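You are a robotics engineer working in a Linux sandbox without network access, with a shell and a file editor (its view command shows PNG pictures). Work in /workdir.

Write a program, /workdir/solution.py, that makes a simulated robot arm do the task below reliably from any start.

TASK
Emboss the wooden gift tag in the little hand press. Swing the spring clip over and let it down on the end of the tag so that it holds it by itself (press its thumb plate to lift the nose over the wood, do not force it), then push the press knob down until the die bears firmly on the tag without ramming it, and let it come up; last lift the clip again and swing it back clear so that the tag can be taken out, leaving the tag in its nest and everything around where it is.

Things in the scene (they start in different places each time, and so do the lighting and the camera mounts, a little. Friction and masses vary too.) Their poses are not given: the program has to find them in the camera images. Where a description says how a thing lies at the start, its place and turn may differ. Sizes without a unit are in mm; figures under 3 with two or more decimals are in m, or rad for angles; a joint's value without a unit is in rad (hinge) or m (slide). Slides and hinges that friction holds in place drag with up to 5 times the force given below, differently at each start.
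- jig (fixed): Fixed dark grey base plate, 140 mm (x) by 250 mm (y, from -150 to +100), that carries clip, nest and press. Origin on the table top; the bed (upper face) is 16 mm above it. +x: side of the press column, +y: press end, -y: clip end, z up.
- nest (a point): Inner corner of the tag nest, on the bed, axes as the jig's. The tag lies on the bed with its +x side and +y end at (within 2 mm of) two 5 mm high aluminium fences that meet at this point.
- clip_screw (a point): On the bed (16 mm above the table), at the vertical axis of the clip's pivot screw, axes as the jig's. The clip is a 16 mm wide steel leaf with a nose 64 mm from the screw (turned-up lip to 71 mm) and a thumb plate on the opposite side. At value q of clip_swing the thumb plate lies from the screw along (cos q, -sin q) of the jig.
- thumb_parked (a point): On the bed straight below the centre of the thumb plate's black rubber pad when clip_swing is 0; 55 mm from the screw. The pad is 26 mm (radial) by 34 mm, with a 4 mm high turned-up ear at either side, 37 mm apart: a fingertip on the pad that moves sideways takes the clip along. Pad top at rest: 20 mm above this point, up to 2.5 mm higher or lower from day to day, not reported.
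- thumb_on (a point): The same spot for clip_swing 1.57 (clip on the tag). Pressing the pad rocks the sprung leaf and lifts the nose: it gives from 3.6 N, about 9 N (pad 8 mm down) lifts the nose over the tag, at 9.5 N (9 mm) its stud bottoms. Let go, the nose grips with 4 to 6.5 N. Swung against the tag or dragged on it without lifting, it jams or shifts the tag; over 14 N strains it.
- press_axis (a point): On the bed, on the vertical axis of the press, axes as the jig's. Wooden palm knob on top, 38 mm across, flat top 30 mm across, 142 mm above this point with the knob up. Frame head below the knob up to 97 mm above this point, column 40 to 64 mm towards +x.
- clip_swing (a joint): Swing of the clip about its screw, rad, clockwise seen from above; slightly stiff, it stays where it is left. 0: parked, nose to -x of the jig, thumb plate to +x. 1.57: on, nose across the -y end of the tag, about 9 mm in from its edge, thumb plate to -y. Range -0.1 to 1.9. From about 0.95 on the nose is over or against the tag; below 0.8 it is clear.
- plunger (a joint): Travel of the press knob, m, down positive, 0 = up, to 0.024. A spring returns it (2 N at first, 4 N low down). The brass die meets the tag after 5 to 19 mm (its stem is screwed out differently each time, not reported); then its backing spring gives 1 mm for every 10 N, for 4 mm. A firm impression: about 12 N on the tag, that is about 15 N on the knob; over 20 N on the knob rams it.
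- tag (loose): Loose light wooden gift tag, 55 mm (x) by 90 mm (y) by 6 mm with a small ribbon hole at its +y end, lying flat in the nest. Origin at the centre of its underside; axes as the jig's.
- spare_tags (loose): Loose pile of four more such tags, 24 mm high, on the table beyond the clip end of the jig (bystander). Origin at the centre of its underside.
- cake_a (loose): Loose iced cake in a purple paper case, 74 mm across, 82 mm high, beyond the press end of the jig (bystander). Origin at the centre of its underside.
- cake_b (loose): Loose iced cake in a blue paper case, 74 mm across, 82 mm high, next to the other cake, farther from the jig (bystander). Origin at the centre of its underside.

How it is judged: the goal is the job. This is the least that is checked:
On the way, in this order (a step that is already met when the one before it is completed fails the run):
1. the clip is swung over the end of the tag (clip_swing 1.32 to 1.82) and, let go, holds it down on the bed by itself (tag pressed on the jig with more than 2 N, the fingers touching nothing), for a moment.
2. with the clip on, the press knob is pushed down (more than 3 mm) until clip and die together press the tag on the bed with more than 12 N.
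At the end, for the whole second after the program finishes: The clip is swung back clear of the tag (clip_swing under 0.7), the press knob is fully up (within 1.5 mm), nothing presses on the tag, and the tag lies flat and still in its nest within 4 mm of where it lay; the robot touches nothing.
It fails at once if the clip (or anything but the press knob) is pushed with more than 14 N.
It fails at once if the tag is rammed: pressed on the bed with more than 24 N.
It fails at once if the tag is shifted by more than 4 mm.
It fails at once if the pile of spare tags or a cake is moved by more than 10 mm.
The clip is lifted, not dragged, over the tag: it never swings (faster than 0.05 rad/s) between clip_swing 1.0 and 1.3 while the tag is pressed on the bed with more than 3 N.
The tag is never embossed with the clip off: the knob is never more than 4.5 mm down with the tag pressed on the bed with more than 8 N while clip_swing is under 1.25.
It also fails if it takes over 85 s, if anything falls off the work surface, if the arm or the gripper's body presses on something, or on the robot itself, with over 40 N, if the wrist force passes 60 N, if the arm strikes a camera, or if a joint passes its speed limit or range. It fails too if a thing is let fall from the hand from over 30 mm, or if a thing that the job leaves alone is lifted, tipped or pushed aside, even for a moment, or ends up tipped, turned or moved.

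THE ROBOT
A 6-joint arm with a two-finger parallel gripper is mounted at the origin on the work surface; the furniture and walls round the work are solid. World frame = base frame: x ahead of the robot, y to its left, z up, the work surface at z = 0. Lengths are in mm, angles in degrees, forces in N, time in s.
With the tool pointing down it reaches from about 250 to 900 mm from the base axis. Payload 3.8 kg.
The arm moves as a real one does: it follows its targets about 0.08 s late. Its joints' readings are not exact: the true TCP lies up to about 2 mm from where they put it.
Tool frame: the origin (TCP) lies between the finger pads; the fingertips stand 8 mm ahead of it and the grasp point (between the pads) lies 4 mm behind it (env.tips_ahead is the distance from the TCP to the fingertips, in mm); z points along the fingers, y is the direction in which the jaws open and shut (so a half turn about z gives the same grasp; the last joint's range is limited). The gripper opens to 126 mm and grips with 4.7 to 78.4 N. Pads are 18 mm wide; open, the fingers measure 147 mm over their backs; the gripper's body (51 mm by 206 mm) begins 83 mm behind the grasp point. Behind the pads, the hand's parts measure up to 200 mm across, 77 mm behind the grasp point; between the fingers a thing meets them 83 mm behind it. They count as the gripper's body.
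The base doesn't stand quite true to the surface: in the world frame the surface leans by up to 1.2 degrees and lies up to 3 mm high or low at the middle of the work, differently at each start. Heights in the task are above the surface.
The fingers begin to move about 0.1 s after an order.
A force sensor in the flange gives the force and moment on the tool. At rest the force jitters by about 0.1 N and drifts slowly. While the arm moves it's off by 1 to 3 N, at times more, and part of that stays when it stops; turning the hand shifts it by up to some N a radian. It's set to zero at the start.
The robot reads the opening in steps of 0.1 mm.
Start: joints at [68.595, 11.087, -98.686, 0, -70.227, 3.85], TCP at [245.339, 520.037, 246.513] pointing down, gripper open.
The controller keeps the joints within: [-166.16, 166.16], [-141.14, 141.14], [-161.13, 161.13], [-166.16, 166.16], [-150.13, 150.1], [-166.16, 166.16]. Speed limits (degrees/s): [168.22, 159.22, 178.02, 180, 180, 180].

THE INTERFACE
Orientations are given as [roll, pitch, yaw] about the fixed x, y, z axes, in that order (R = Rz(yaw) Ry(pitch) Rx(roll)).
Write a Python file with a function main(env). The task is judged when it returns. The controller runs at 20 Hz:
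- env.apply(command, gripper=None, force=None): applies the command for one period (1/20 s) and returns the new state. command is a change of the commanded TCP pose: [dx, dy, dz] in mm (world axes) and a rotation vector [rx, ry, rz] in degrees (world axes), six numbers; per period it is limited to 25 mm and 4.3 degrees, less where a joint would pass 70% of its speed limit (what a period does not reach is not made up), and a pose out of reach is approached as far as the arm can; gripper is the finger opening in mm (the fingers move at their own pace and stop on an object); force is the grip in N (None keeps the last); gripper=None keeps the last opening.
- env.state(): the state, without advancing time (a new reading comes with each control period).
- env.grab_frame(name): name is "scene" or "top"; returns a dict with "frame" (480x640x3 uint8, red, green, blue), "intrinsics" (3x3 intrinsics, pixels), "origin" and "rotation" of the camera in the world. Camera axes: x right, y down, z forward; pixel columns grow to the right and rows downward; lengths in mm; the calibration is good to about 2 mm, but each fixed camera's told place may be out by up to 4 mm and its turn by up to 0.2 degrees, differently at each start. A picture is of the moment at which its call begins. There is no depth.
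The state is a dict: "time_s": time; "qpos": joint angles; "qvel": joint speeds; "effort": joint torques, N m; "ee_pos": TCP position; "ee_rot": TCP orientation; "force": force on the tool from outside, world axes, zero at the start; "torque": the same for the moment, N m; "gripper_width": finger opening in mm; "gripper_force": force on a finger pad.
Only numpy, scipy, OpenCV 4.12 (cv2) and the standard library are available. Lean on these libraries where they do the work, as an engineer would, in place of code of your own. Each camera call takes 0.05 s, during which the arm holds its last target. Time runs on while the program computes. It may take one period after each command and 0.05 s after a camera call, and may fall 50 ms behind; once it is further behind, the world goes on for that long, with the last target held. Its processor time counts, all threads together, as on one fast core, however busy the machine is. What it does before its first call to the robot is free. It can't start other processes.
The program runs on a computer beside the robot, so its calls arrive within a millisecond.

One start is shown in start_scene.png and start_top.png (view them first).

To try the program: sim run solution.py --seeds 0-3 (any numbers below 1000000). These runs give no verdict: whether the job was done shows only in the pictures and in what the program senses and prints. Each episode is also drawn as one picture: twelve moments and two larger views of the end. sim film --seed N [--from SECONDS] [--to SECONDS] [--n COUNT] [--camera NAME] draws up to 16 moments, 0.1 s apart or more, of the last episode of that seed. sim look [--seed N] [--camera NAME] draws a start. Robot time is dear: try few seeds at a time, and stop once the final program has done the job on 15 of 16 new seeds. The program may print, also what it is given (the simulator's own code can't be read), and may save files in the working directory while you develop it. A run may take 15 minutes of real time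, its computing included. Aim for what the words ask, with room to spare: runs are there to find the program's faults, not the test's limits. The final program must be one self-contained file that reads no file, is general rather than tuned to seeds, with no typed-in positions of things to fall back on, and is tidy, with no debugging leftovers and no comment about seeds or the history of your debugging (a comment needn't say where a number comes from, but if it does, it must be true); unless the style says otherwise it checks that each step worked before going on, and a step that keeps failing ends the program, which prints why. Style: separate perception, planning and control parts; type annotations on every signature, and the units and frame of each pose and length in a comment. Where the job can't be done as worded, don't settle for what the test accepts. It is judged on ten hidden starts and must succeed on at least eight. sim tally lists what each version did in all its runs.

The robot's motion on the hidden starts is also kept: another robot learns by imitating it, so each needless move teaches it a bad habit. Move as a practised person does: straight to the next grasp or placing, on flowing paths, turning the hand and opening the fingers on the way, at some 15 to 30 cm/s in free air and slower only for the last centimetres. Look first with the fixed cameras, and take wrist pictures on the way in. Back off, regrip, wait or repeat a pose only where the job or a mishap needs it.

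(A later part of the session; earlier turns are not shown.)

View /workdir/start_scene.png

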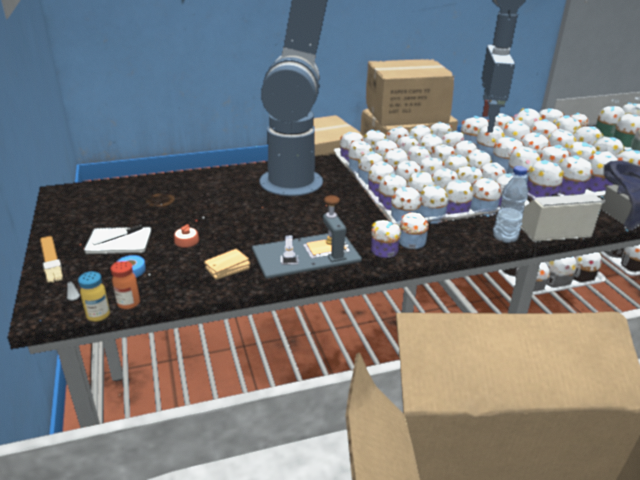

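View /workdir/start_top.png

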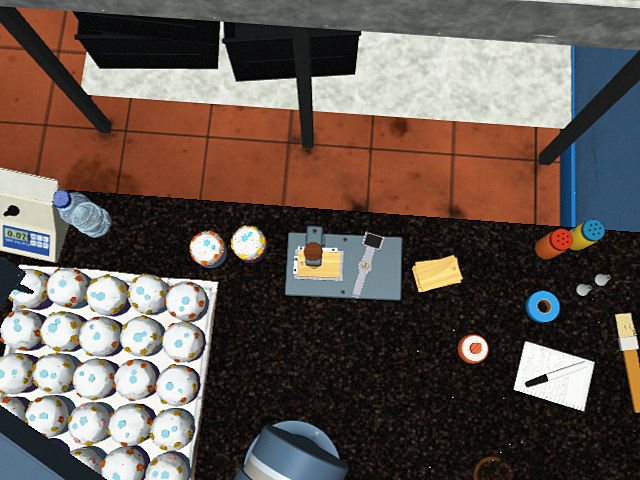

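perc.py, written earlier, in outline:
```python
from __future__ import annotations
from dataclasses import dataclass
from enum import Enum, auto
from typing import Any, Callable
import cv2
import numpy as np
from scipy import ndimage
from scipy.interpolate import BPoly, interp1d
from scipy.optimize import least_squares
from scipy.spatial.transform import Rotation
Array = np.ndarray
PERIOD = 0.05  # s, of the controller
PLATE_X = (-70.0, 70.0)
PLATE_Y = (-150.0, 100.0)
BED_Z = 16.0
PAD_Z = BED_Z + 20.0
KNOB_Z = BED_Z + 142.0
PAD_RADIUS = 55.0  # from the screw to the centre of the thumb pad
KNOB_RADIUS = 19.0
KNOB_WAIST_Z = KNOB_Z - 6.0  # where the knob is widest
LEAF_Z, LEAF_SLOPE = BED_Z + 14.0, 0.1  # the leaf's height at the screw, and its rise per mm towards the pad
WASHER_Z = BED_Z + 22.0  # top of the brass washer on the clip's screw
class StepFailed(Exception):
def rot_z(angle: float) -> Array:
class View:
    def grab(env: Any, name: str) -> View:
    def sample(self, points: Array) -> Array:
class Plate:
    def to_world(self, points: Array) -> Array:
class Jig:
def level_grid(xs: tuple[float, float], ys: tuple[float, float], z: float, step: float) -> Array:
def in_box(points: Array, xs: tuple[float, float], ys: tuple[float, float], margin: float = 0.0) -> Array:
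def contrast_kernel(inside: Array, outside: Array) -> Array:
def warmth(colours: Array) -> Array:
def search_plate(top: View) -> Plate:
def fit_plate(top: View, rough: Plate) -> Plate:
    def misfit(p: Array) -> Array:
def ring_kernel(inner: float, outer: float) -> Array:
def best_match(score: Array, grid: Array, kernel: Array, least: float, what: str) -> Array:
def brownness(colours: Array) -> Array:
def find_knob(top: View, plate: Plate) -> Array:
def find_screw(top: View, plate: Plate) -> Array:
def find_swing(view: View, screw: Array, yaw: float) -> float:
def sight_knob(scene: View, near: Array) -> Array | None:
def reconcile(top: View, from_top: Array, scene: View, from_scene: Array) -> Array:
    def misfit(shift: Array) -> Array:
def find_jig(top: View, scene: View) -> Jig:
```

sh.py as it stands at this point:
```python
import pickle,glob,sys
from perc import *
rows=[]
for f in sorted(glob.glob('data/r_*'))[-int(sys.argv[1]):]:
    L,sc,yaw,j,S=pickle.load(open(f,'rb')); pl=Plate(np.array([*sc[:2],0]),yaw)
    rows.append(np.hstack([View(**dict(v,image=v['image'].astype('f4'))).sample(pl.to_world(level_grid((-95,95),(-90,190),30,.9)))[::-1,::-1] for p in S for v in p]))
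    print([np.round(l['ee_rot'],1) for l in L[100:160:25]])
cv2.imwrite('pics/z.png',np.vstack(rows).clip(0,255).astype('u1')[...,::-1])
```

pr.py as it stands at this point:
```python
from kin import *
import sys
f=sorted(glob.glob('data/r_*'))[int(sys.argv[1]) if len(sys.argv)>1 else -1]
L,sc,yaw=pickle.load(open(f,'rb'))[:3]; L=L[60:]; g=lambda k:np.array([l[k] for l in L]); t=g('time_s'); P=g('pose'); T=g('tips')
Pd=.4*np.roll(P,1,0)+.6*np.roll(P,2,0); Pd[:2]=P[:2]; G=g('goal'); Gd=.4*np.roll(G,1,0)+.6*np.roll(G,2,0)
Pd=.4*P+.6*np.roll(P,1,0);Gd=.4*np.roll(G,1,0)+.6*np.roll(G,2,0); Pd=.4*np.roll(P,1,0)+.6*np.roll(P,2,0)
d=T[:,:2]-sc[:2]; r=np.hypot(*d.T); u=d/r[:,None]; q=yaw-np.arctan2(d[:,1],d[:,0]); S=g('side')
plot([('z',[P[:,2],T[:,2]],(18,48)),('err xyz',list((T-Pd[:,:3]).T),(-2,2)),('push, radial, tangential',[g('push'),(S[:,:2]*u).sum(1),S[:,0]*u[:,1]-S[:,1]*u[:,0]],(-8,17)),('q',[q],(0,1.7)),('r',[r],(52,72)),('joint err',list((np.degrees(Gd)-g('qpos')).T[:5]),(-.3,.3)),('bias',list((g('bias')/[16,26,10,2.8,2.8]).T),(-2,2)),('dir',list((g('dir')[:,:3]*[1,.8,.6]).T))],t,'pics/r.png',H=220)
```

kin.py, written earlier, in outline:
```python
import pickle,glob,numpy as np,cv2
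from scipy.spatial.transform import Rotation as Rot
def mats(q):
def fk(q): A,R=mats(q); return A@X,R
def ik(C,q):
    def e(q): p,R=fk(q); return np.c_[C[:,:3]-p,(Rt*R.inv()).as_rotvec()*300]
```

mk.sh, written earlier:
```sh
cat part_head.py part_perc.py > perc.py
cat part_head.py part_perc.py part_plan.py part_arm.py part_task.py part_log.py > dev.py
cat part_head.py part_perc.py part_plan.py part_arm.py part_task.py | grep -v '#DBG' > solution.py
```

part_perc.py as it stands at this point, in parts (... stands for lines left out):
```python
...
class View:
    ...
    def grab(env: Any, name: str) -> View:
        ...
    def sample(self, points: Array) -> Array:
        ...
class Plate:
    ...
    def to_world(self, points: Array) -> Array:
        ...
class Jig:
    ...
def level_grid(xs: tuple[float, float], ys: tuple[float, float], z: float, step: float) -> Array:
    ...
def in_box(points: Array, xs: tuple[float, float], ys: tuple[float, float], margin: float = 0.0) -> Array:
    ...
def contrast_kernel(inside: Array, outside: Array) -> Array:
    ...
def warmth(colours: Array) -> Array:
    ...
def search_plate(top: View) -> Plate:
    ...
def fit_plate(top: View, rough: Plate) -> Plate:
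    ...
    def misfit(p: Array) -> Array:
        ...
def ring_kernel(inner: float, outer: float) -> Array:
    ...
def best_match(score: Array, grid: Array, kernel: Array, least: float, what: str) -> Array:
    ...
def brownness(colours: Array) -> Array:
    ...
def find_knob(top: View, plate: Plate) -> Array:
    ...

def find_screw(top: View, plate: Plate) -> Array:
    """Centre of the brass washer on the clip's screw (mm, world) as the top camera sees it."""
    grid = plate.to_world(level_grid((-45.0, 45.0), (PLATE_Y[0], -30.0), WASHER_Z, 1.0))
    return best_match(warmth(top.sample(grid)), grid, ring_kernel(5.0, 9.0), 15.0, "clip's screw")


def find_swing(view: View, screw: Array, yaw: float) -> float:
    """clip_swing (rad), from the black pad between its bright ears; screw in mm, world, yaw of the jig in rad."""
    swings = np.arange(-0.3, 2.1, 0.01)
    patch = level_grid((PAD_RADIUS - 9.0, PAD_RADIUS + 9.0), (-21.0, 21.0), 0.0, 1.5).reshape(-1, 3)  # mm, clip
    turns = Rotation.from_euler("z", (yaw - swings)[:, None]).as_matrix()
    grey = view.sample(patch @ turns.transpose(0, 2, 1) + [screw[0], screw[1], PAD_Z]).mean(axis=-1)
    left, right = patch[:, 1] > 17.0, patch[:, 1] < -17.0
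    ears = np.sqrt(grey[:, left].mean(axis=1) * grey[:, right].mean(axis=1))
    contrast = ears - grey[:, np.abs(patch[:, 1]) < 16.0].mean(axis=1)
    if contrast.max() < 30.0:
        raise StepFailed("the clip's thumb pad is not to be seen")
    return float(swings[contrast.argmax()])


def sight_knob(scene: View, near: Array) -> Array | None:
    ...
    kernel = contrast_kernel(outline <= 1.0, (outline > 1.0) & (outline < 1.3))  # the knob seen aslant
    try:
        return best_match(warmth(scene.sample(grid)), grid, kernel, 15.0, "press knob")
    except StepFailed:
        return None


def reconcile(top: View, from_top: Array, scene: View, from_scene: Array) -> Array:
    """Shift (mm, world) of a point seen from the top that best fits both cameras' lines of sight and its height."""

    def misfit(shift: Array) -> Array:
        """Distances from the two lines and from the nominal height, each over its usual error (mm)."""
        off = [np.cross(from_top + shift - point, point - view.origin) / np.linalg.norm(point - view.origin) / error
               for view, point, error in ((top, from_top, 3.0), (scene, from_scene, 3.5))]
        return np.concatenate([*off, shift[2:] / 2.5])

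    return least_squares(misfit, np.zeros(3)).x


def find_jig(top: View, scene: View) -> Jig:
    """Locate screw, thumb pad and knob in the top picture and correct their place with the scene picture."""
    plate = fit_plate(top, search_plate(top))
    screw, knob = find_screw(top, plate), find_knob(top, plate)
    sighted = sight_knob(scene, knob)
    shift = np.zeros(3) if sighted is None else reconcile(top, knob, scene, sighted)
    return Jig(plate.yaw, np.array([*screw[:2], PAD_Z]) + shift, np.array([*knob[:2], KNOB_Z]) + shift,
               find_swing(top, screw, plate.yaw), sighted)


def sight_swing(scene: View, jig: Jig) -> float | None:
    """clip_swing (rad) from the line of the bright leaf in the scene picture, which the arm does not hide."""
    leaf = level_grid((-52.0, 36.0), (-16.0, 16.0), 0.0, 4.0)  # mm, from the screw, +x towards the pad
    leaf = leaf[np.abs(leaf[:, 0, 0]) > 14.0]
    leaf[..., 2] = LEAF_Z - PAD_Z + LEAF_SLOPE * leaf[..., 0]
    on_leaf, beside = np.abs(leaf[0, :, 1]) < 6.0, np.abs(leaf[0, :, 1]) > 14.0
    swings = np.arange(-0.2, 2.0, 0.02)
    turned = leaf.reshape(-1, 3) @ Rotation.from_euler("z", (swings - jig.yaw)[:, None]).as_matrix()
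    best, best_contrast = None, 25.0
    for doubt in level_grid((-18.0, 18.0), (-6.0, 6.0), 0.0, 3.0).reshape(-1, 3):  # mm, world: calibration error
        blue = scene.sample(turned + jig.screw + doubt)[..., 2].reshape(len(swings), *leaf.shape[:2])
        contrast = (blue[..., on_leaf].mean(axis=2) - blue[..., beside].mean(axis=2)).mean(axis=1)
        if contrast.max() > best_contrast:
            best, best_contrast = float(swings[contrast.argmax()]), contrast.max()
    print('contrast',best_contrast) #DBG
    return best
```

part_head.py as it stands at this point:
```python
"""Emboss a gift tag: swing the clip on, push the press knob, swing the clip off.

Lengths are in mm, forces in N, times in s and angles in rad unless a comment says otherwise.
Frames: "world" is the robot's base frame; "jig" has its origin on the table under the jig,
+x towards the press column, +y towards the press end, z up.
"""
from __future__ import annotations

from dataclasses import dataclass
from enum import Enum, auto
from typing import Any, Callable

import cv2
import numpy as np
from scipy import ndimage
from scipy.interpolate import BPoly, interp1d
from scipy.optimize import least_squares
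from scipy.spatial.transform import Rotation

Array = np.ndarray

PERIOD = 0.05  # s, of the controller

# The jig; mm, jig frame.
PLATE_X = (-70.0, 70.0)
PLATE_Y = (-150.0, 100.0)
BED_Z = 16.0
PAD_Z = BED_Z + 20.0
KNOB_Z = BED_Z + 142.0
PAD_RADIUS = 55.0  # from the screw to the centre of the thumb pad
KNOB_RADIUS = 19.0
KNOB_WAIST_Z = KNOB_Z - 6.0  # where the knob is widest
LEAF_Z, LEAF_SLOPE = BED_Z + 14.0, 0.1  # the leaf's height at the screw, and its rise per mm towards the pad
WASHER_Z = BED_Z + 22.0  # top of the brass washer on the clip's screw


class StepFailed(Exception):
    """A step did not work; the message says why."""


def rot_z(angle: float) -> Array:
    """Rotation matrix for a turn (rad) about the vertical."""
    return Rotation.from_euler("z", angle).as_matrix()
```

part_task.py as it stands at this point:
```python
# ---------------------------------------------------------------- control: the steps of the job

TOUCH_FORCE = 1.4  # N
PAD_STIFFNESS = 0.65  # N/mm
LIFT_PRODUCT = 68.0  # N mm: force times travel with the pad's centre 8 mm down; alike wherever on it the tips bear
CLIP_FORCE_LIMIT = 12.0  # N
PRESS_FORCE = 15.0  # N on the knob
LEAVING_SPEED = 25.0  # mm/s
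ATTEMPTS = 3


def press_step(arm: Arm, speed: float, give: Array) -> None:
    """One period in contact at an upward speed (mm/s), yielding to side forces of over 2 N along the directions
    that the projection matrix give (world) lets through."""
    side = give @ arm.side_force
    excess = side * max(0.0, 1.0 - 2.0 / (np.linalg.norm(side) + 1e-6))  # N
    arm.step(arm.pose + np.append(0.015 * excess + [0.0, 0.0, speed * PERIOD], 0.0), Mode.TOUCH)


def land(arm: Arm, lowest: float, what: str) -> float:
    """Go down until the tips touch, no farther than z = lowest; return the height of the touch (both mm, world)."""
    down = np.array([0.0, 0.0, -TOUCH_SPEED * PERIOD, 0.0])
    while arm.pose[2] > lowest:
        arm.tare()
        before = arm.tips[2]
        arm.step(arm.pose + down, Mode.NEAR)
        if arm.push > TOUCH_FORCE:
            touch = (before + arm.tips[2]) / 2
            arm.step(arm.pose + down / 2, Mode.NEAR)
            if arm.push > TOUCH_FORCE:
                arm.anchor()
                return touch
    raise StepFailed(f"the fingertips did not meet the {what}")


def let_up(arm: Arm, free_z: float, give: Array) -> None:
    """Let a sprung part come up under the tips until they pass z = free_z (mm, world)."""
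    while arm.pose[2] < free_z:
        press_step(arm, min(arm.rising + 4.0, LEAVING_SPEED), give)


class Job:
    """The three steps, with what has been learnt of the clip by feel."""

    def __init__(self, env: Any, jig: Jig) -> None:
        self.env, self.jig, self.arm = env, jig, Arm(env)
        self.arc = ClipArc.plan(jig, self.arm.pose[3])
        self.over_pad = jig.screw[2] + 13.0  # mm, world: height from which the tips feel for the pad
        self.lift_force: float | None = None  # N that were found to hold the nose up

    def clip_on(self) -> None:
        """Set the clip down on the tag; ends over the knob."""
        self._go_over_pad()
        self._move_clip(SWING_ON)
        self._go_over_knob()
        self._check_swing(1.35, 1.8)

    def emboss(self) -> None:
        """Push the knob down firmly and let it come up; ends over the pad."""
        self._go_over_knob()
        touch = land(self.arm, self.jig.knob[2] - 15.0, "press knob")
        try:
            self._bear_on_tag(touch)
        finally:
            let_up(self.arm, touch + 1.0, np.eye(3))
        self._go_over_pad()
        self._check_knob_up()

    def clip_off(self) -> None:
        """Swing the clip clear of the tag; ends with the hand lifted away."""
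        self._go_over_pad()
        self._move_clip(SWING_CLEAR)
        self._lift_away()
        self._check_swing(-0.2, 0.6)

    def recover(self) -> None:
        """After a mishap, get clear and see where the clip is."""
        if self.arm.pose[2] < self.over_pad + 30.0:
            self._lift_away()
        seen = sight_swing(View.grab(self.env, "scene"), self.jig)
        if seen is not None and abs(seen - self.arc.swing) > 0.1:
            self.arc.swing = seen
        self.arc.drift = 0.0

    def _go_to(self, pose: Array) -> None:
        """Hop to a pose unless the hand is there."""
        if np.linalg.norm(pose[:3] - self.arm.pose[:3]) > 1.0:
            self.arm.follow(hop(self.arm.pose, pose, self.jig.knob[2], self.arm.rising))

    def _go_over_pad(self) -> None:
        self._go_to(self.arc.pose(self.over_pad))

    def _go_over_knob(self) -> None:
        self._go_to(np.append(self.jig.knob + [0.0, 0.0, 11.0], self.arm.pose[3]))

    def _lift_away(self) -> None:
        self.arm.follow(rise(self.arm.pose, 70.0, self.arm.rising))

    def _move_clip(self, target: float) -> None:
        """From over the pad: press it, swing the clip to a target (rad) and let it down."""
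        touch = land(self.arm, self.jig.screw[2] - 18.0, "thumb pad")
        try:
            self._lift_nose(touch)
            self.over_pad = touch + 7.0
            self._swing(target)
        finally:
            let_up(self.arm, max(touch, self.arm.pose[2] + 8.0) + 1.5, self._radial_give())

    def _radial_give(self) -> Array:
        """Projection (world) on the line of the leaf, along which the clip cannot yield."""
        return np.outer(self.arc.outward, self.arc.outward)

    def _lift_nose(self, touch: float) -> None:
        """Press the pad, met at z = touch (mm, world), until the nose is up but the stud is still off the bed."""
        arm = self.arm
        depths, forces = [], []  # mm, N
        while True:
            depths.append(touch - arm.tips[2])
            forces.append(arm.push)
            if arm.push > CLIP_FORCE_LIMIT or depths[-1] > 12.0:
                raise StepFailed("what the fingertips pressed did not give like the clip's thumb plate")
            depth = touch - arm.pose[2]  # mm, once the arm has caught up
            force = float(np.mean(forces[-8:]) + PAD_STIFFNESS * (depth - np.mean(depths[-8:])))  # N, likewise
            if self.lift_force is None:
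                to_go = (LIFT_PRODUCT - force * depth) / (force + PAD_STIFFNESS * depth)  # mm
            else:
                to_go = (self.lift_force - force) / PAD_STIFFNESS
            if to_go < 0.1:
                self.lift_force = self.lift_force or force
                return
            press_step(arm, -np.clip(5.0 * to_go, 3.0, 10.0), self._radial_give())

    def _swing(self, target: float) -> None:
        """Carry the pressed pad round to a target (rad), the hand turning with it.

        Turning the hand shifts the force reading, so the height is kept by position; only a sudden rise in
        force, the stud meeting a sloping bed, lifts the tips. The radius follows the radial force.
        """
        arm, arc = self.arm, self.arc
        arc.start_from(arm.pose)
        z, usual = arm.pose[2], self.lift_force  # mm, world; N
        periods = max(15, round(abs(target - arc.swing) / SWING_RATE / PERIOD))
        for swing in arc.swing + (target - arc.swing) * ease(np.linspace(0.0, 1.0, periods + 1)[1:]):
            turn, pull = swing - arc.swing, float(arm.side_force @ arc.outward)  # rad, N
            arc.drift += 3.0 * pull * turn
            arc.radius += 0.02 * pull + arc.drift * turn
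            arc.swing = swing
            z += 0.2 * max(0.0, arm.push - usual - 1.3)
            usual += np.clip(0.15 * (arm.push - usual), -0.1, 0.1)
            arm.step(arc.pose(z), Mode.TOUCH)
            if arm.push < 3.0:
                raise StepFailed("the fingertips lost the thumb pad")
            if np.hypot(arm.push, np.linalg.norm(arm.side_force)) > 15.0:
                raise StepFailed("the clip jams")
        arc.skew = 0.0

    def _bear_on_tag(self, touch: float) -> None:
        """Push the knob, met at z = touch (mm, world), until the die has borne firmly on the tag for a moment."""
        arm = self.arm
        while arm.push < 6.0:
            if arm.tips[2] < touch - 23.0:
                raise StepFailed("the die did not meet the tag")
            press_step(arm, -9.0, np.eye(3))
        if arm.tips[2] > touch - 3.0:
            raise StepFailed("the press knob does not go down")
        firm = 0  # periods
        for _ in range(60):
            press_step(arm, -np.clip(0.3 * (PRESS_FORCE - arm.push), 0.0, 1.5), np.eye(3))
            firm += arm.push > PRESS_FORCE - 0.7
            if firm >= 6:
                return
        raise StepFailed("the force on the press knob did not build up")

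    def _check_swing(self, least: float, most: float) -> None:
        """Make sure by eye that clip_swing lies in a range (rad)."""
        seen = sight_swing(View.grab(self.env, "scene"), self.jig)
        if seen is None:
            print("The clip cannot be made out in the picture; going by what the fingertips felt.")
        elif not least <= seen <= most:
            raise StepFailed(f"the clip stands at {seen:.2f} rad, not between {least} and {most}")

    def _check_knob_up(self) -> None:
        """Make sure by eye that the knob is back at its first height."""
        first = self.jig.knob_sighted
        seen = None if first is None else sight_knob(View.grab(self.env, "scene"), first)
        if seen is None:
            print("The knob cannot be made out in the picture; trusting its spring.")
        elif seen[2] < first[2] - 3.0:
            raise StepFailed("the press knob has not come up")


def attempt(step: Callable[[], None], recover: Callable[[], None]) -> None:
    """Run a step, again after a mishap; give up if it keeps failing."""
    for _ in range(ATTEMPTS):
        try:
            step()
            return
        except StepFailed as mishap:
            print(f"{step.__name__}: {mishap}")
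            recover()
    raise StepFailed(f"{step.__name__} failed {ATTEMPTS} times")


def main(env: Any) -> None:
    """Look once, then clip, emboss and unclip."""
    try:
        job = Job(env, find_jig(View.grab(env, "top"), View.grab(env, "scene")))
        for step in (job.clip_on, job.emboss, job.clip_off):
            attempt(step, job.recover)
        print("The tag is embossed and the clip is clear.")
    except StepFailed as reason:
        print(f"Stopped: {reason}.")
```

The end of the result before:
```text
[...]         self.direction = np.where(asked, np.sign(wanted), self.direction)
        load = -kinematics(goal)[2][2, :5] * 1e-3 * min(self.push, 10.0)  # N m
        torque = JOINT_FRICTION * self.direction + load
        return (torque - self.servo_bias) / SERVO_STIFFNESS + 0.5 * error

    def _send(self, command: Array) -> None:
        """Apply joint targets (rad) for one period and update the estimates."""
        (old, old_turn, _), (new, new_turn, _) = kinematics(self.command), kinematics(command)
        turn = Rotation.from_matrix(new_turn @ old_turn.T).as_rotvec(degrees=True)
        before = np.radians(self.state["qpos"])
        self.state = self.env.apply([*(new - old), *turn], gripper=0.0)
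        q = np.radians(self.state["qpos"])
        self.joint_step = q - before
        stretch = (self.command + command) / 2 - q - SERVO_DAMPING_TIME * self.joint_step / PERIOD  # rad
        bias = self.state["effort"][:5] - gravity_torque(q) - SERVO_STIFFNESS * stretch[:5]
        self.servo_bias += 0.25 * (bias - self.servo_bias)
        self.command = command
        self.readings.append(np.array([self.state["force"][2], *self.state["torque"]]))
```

```bash
cd /workdir; cat > an2.py <<'E'
import pickle,glob,sys
from perc import *
np.set_printoptions(suppress=True,precision=1,linewidth=200)
for f in sorted(glob.glob('data/r_*'))[-int(sys.argv[1]):]:
    L,sc,yaw,j,S=pickle.load(open(f,'rb')); g=lambda k:np.array([l[k] for l in L]); tag=g('tag'); T=g('tips'); F=g('push'); Sd=np.linalg.norm(g('side'),axis=1); R=np.hypot(F,Sd)
    V=[[View(**dict(v,image=v['image'].astype('f4'))) for v in p] for p in S]
    pl=fit_plate(V[0][0],search_plate(V[0][0])); s0=find_screw(V[0][0],pl)
    try: qt=find_swing(V[1][0],s0,yaw)
    except Exception: qt=np.nan
    segs=[(k[0],k) for k in np.split(np.arange(len(L)),np.where(tag[1:]!=tag[:-1])[0]+1)]
    sw=[k for i,k in segs if tag[i]=='_swing']; ln=[k for i,k in segs if tag[i]=='_lift_nose']; kb=np.where(tag=='_bear_on_tag')[0]
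    P=T[sw[0]][:,:2]; c=np.linalg.lstsq(np.c_[2*P,np.ones(len(P))],(P**2).sum(1),rcond=None)[0][:2]
    clip=np.r_[:kb[0]-10,ln[1][0]:len(L)]
    print('jig',sc[:2],'yaw %.2f q0 %.2f (scene %.2f) qtop %.2f'%(yaw,j['swing'],sight_swing(V[0][1],Jig(**j)) or -9,qt),'centre err',c-sc[:2],'top-only',c-s0[:2],'| depth %.1f %.1f'%tuple(T[k[0]-2,2]-T[s[5],2] for k,s in zip(ln,sw)),'z',*[T[s[[5,-1]],2] for s in sw],'F',*[np.array([F[s].min(),F[s].max()]) for s in sw],'| clipmax %.1f knob %.1f/%.1f travel %.1f'%(R[clip].max(),F[kb].max(),R[kb[0]:kb[-1]+15].max(),T[kb[0]-2,2]-T[kb[-1],2]),'t %.1f'%L[-1]['time_s'])
E
for s in 3 6 0 2; do sim run dev.py --seeds $s | grep -v -e drawn -e '1 run' -e printed; done; python3 an2.py 4 | grep -v contrast; python3 sh.py 4; python3 pr.py
```

View /workdir/pics/r.png

View /workdir/pics/z.png

```text
seed 3: ran (24.25 s, 0.05 s of it while the program computed)
  peaks (forces smoothed over 0.04 s; joint_speed as a share of its limit): {'wrist_N': 15.16, 'joint_speed': 0.28}
    knob [ 2.2  1.1 -3.4]
    contrast 76.10301
    swing seen 1.3999999999999992
    knob [-0. -0.  0.]
    contrast 99.58385
    swing seen 0.23999999999999977
    The tag is embossed and the clip is clear.
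seed 6: ran (22.21 s, 0.06 s of it while the program computed)
  peaks (forces smoothed over 0.04 s; joint_speed as a share of its limit): {'wrist_N': 15.84, 'joint_speed': 0.27}
    knob [-2.1 -0.6  3.3]
    contrast 69.7962
    swing seen 1.4399999999999993
    knob [ 0.  0. -0.]
    contrast 103.489105
    swing seen 0.27999999999999975
    The tag is embossed and the clip is clear.
seed 0: ran (21.97 s, 0.07 s of it while the program computed)
  peaks (forces smoothed over 0.04 s; joint_speed as a share of its limit): {'wrist_N': 16.93, 'joint_speed': 0.24}
    knob [-5.4  3.4 12.3]
    contrast 74.85341
    swing seen 1.4399999999999993
    knob [0.  0.1 0. ]
    contrast 100.369865
    swing seen 0.3199999999999998
    The tag is embossed and the clip is clear.
seed 2: ran (22.06 s, 0.06 s of it while the program computed)
  peaks (forces smoothed over 0.04 s; joint_speed as a share of its limit): {'wrist_N': 15.56, 'joint_speed': 0.27}
    knob [-0.1  1.2  1. ]
    contrast 77.6817
    swing seen 1.3599999999999992
    knob [-0.  0.  0.]
    contrast 103.62149
    swing seen 0.2199999999999998
    The tag is embossed and the clip is clear.
jig [ 441.8 -249.3] yaw -0.00 q0 0.03 (scene 0.04) qtop 1.54 centre err [0.9 1. ] top-only [2.1 1.4] | depth 7.9 3.7 z [25.4 25.3] [24.2 23.7] F [6.3 8.6] [6.9 9.1] | clipmax 9.3 knob 14.4/15.3 travel 18.7 t 22.8
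jig [472.4 -28.7] yaw 0.03 q0 0.05 (scene -0.00) qtop 1.62 centre err [ 3.3 -0.3] top-only [ 2.2 -0.6] | depth 7.3 5.3 z [30.6 30.5] [30.7 30.7] F [7.6 9.8] [7.5 9. ] | clipmax 10.0 knob 14.8/15.9 travel 15.3 t 20.8
jig [ 402.9 -129.4] yaw -0.23 q0 0.24 (scene 0.26) qtop 1.62 centre err [ 2.3 -3. ] top-only [-0.9 -1.5] | depth 7.4 5.2 z [30.4 30.6] [29.3 29.6] F [6.8 9.2] [6.8 9.7] | clipmax 10.6 knob 15.6/17.1 travel 13.3 t 20.5
jig [ 431.4 -144.9] yaw -0.04 q0 0.05 (scene 0.02) qtop 1.59 centre err [-0.8 -2.6] top-only [-1. -2.] | depth 8.0 2.7 z [24.4 24.4] [23.4 23.6] F [5.7 7.9] [6.5 8.2] | clipmax 9.1 knob 15.0/15.8 travel 7.6 t 20.6
[array([-179.4,   -0.2,   88.2]), array([-179.1,   -0.3,   81.7]), array([-179. ,    0.5,   34.9])]
[array([-1.788e+02,  1.000e-01,  8.810e+01]), array([-178.7,    1. ,   49.8]), array([-179.4,    2.8,    5.6])]
[array([-178.1,    0.4,   63. ]), array([-178.1,    1.2,   42. ]), array([-179.2,    3.3,   -6.4])]
[array([-178.5,   -0.2,   85. ]), array([-1.783e+02,  1.000e-01,  7.280e+01]), array([-178.4,    1.7,   23.1])]
```

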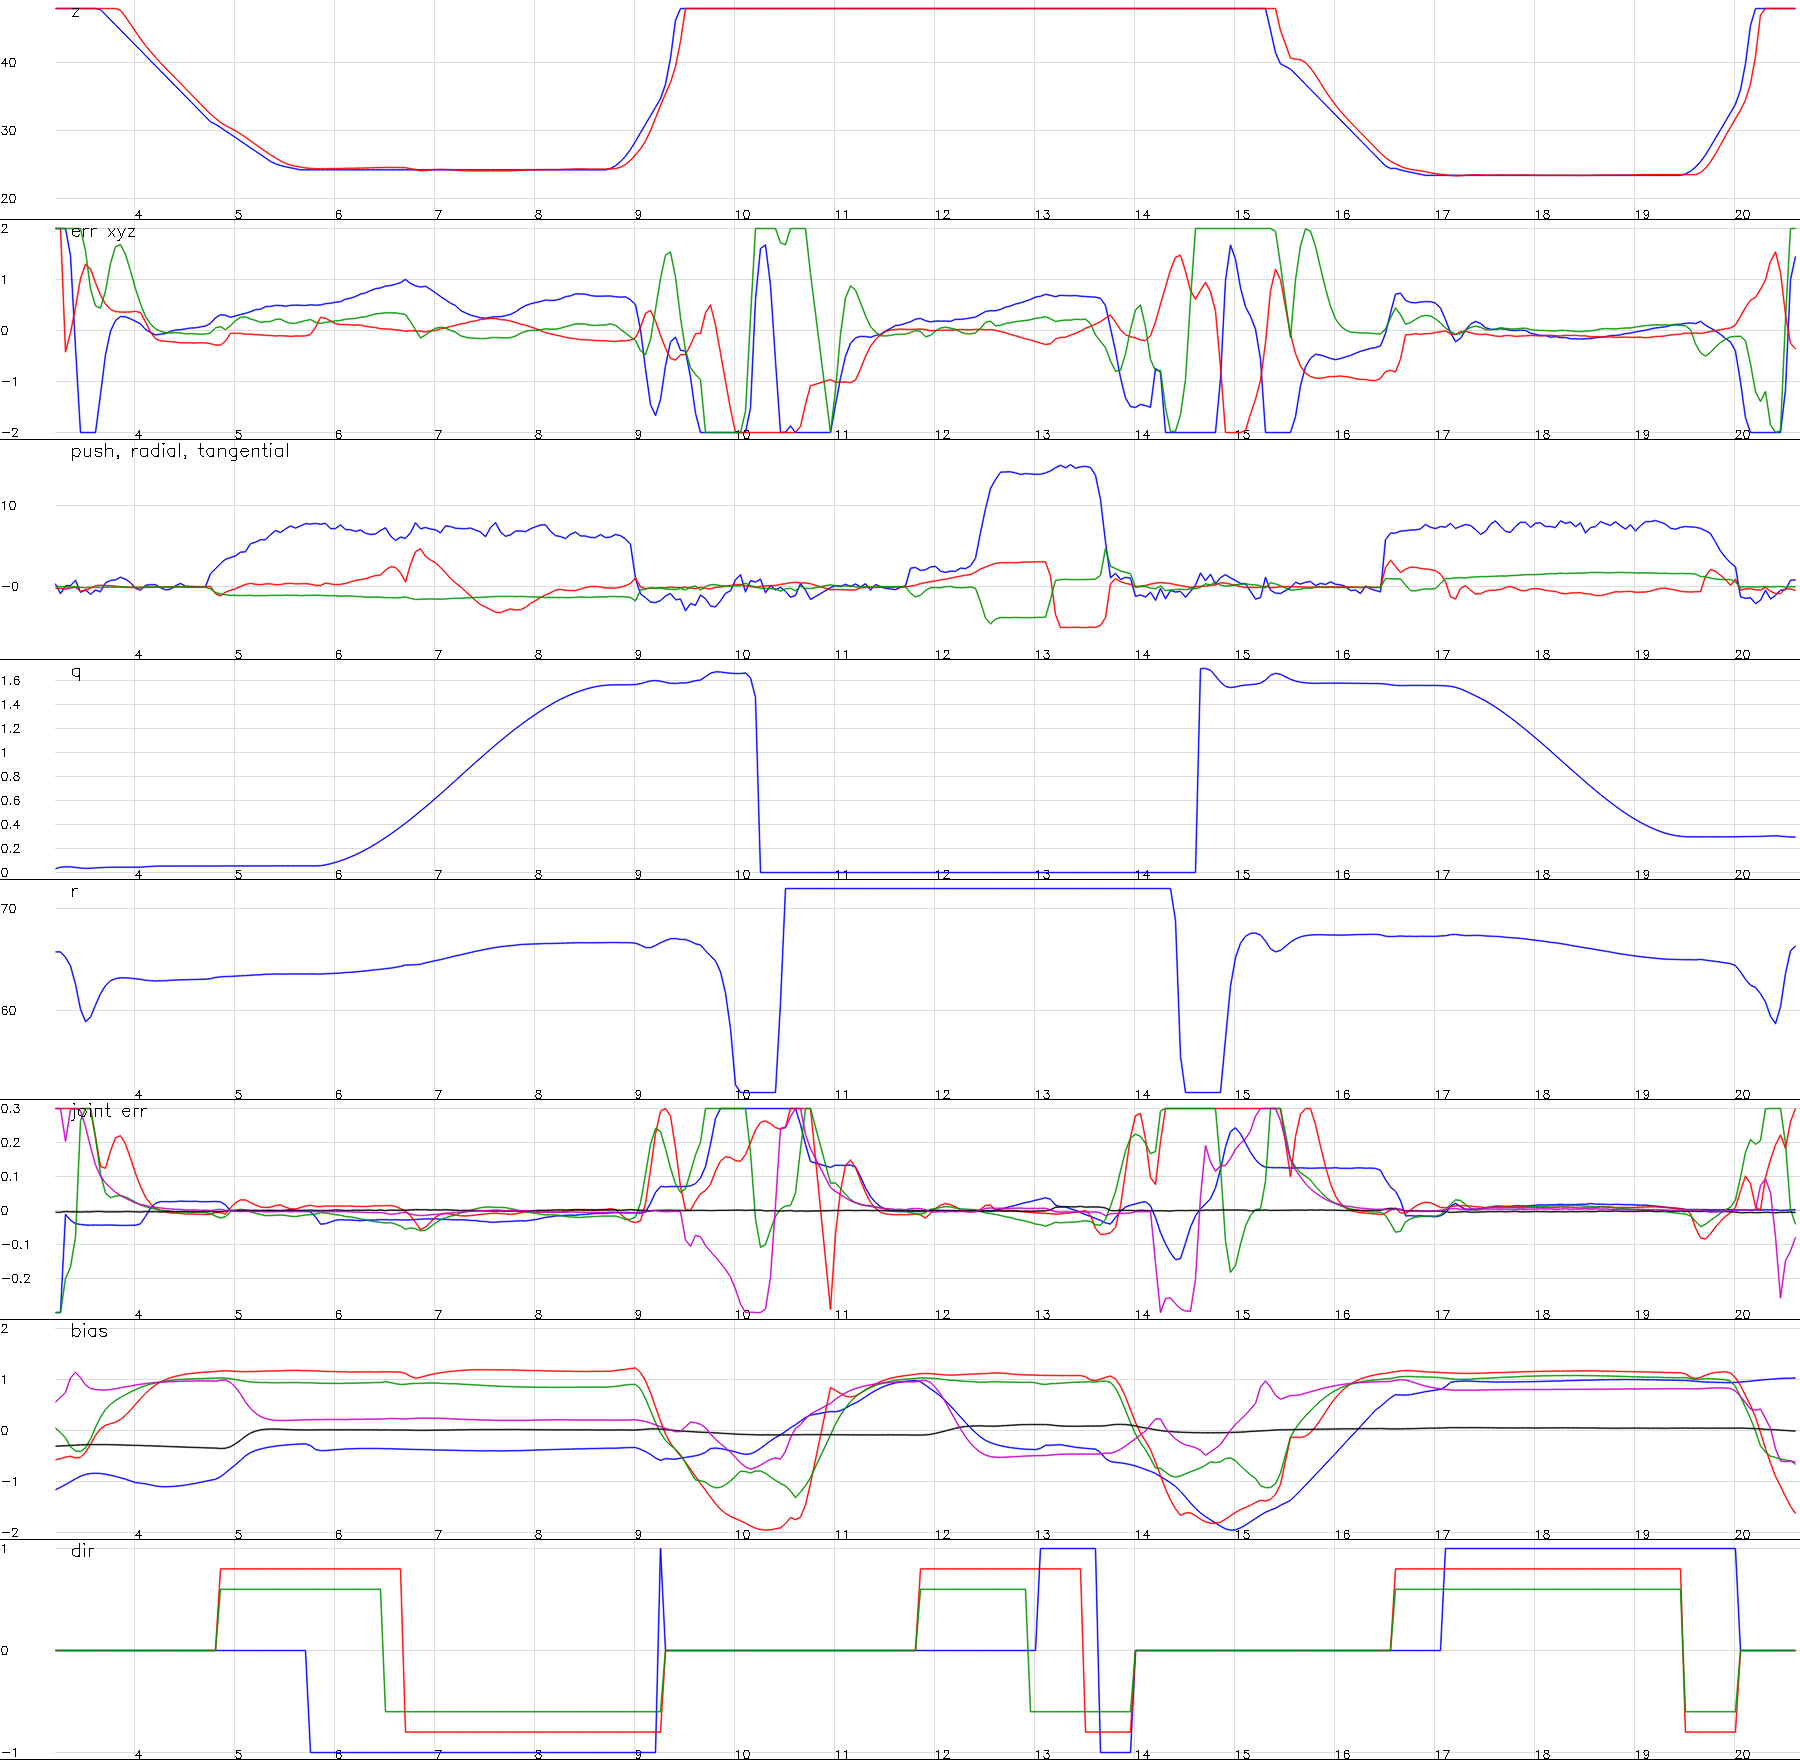

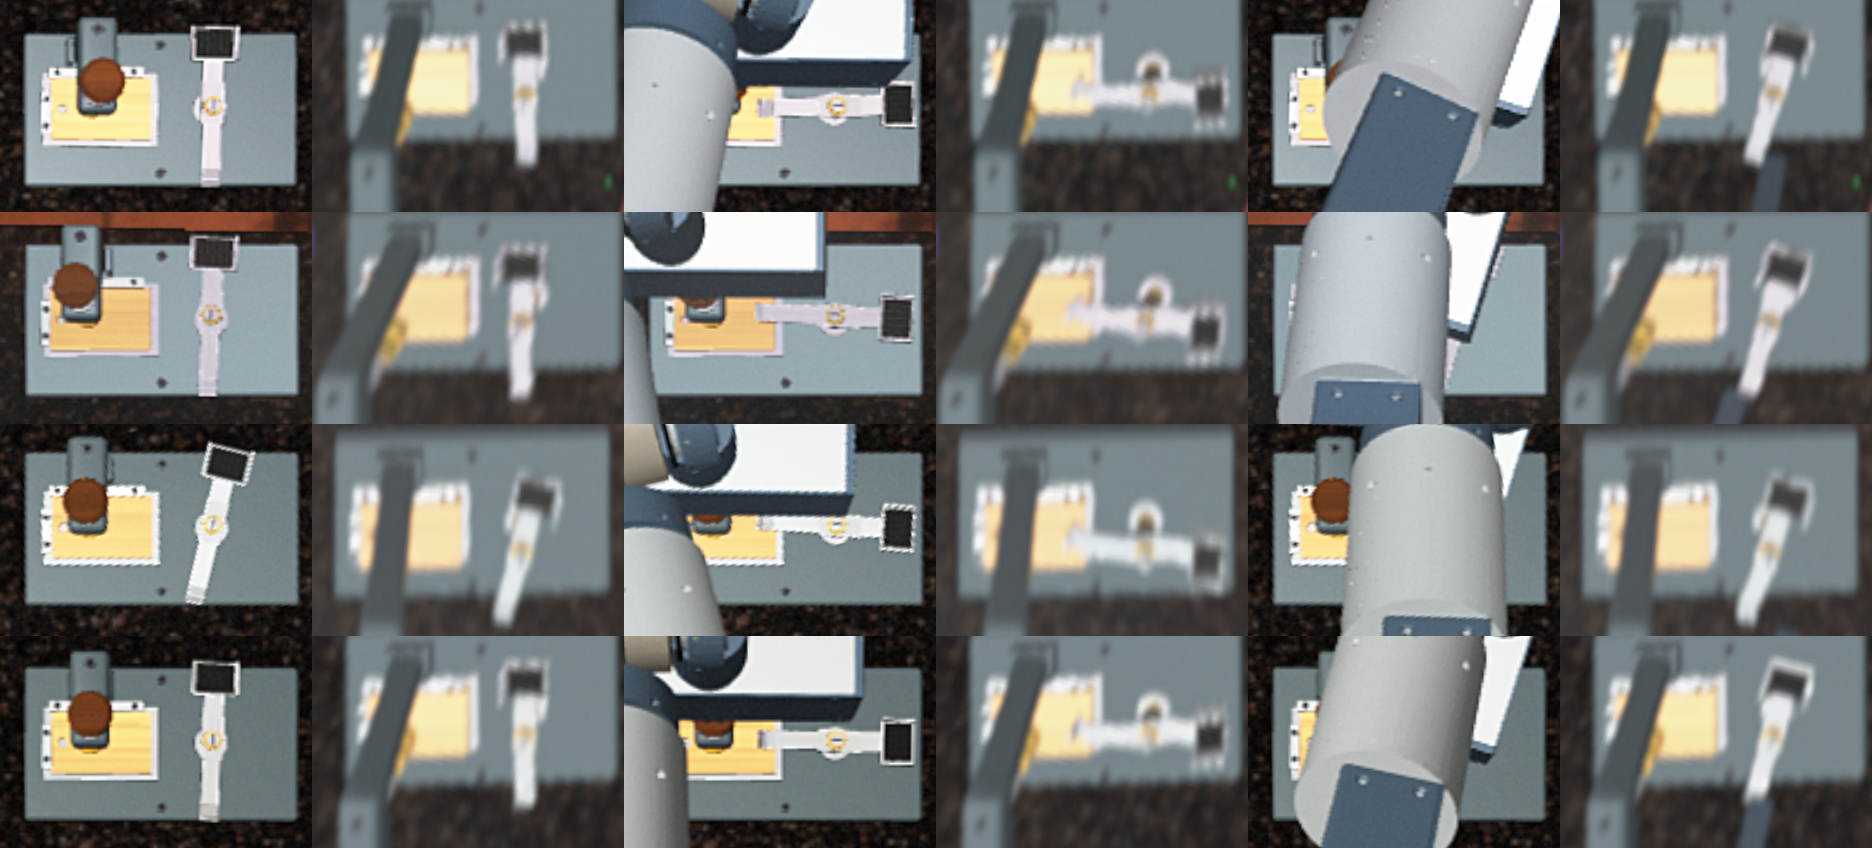

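```bash
cd /workdir; python3 - <<'E'
s=open('part_perc.py').read()
a=s.index("def reconcile"); b=s.index("def sight_swing")
s=s[:a]+'''def find_jig(top: View, scene: View) -> Jig:
    """Locate screw, thumb pad and knob in the top picture; note the knob in the scene picture for a later check."""
    plate = fit_plate(top, search_plate(top))
    screw, knob = find_screw(top, plate), find_knob(top, plate)
    return Jig(plate.yaw, np.array([*screw[:2], PAD_Z]), np.array([*knob[:2], KNOB_Z]),
               find_swing(top, screw, plate.yaw), sight_knob(scene, knob))


'''+s[b:]
s=s.replace('''level_grid((-52.0, 36.0), (-16.0, 16.0), 0.0, 4.0)  # mm, from the screw, +x towards the pad
    leaf = leaf[np.abs(leaf[:, 0, 0]) > 14.0]
    leaf[..., 2] = LEAF_Z - PAD_Z + LEAF_SLOPE * leaf[..., 0]
''','''level_grid((-52.0, 36.0), (-16.0, 16.0), LEAF_Z - PAD_Z, 4.0)  # mm, from jig.screw, +x towards the pad
    leaf = leaf[np.abs(leaf[:, 0, 0]) > 14.0]  # without the hub
''').replace("level_grid((-18.0, 18.0), (-6.0, 6.0), 0.0, 3.0)","level_grid((-30.0, 30.0), (-12.0, 12.0), 0.0, 4.0)")
s=s.replace("def find_swing(view: View,","def find_swing(top: View,").replace("grey = view.sample","grey = top.sample").replace("0.0, 1.5).reshape(-1, 3)  # mm, clip","0.0, 1.5).reshape(-1, 3)  # mm, from the screw, +x towards the pad".replace("  # mm, from the screw, +x towards the pad",""))
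s=s.replace("    patch = level_grid","    # mm, from the screw, +x towards the pad\n    patch = level_grid")
open('part_perc.py','w').write(s)
s=open('part_head.py').read()
s=s.replace("LEAF_Z, LEAF_SLOPE = BED_Z + 14.0, 0.1  # the leaf's height at the screw, and its rise per mm towards the pad","LEAF_Z = BED_Z + 14.0  # the clip's leaf, which lies about level")
open('part_head.py','w').write(s)
s=open('part_task.py').read()
s=s.replace("LIFT_PRODUCT = 68.0  # N mm: force times travel with the pad's centre 8 mm down; alike wherever on it the tips bear","LIFT_PRODUCT = 9.0 * 8.0  # N mm: force times travel that lift the nose; alike wherever on the pad the tips bear")
s=s.replace("jig.screw[2] + 13.0","jig.screw[2] + 14.0")
s=s.replace("            self.over_pad = touch + 7.0\n","").replace("""                self.lift_force = self.lift_force or force
""","""                if self.lift_force is None:
                    self.lift_force, self.over_pad = force, touch + 7.0
""")
s=s.replace("0.0, 1.5), np.eye(3))","0.0, 1.5), np.zeros((3, 3)))")
s=s.replace("if arm.push < 3.0:","if arm.push < usual - 4.5:").replace("np.hypot(arm.push, np.linalg.norm(arm.side_force)) > 15.0","np.hypot(self.lift_force + arm.push - usual, np.linalg.norm(arm.side_force)) > 13.5")
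open('part_task.py','w').write(s)
E
sh mk.sh; cat > ck.py <<'E'
import pickle,glob,sys,time
from perc import *
from kin import plot
for f in sorted(glob.glob('data/r_*'))[-5:]:
    L,sc,yaw,j,S=pickle.load(open(f,'rb')); V=[[View(**dict(v,image=v['image'].astype('f4'))) for v in p] for p in S]; J=find_jig(*V[0]); t=time.process_time()
    print(np.round([J.swing,sight_swing(V[0][1],J),find_swing(V[1][0],J.screw,J.yaw),sight_swing(V[1][1],J),sight_swing(V[2][1],J)],2),round((time.process_time()-t)/3,3))
    g=lambda k:np.array([l[k] for l in L]); T=g('tips'); Y=g('pose')[:,3]; k=J.knob
    d=k-T; u=np.abs(d[:,0]*np.sin(Y)-d[:,1]*np.cos(Y)); v=np.abs(d[:,0]*np.cos(Y)+d[:,1]*np.sin(Y))
    body=np.hypot(np.maximum(np.hypot(np.maximum(u-103,0),np.maximum(v-26,0))-19,0),np.maximum(89-d[:,2],0))
    h=np.hypot(d[:,0],d[:,1]); tip=np.hypot(np.maximum(h-19-14,0),np.maximum(-d[:,2],0))
    print('  body clr %.0f tip clr %.0f'%(body.min(),tip[h>10].min()))
sp=np.linalg.norm(np.gradient(T,g('time_s'),axis=0),axis=1)
plot([('speed',[sp]),('z',[T[:,2]]),('y',[T[:,1]]),('yaw',[Y])],g('time_s'),'pics/r.png')
im=cv2.imread('pics/r.png'); p=np.full((400,1800,3),255,'u1'); cv2.polylines(p,[np.c_[900-T[:,1]*1.5,395-T[:,2]*1.5].astype('i4')],False,(0,0,0),1,16); cv2.circle(p,(int(900-k[1]*1.5),int(395-152*1.5)),10,(0,0,255)); cv2.imwrite('pics/r.png',np.vstack([im,p]))
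E
OMP_NUM_THREADS=1 python3 ck.py | grep -v contrast
```

View /workdir/pics/r.png

```text
[0.13 0.14 1.66 1.7  0.22] 0.063
  body clr 42 tip clr 22
[0.03 0.04 1.54 1.56 0.28] 0.061
  body clr 39 tip clr 22
[ 0.05 -0.04  1.62  1.64  0.3 ] 0.073
  body clr 41 tip clr 29
[0.24 0.3  1.62 1.62 0.38] 0.062
  body clr 40 tip clr 30
[0.05 0.06 1.59 1.54 0.24] 0.068
  body clr 40 tip clr 24
```

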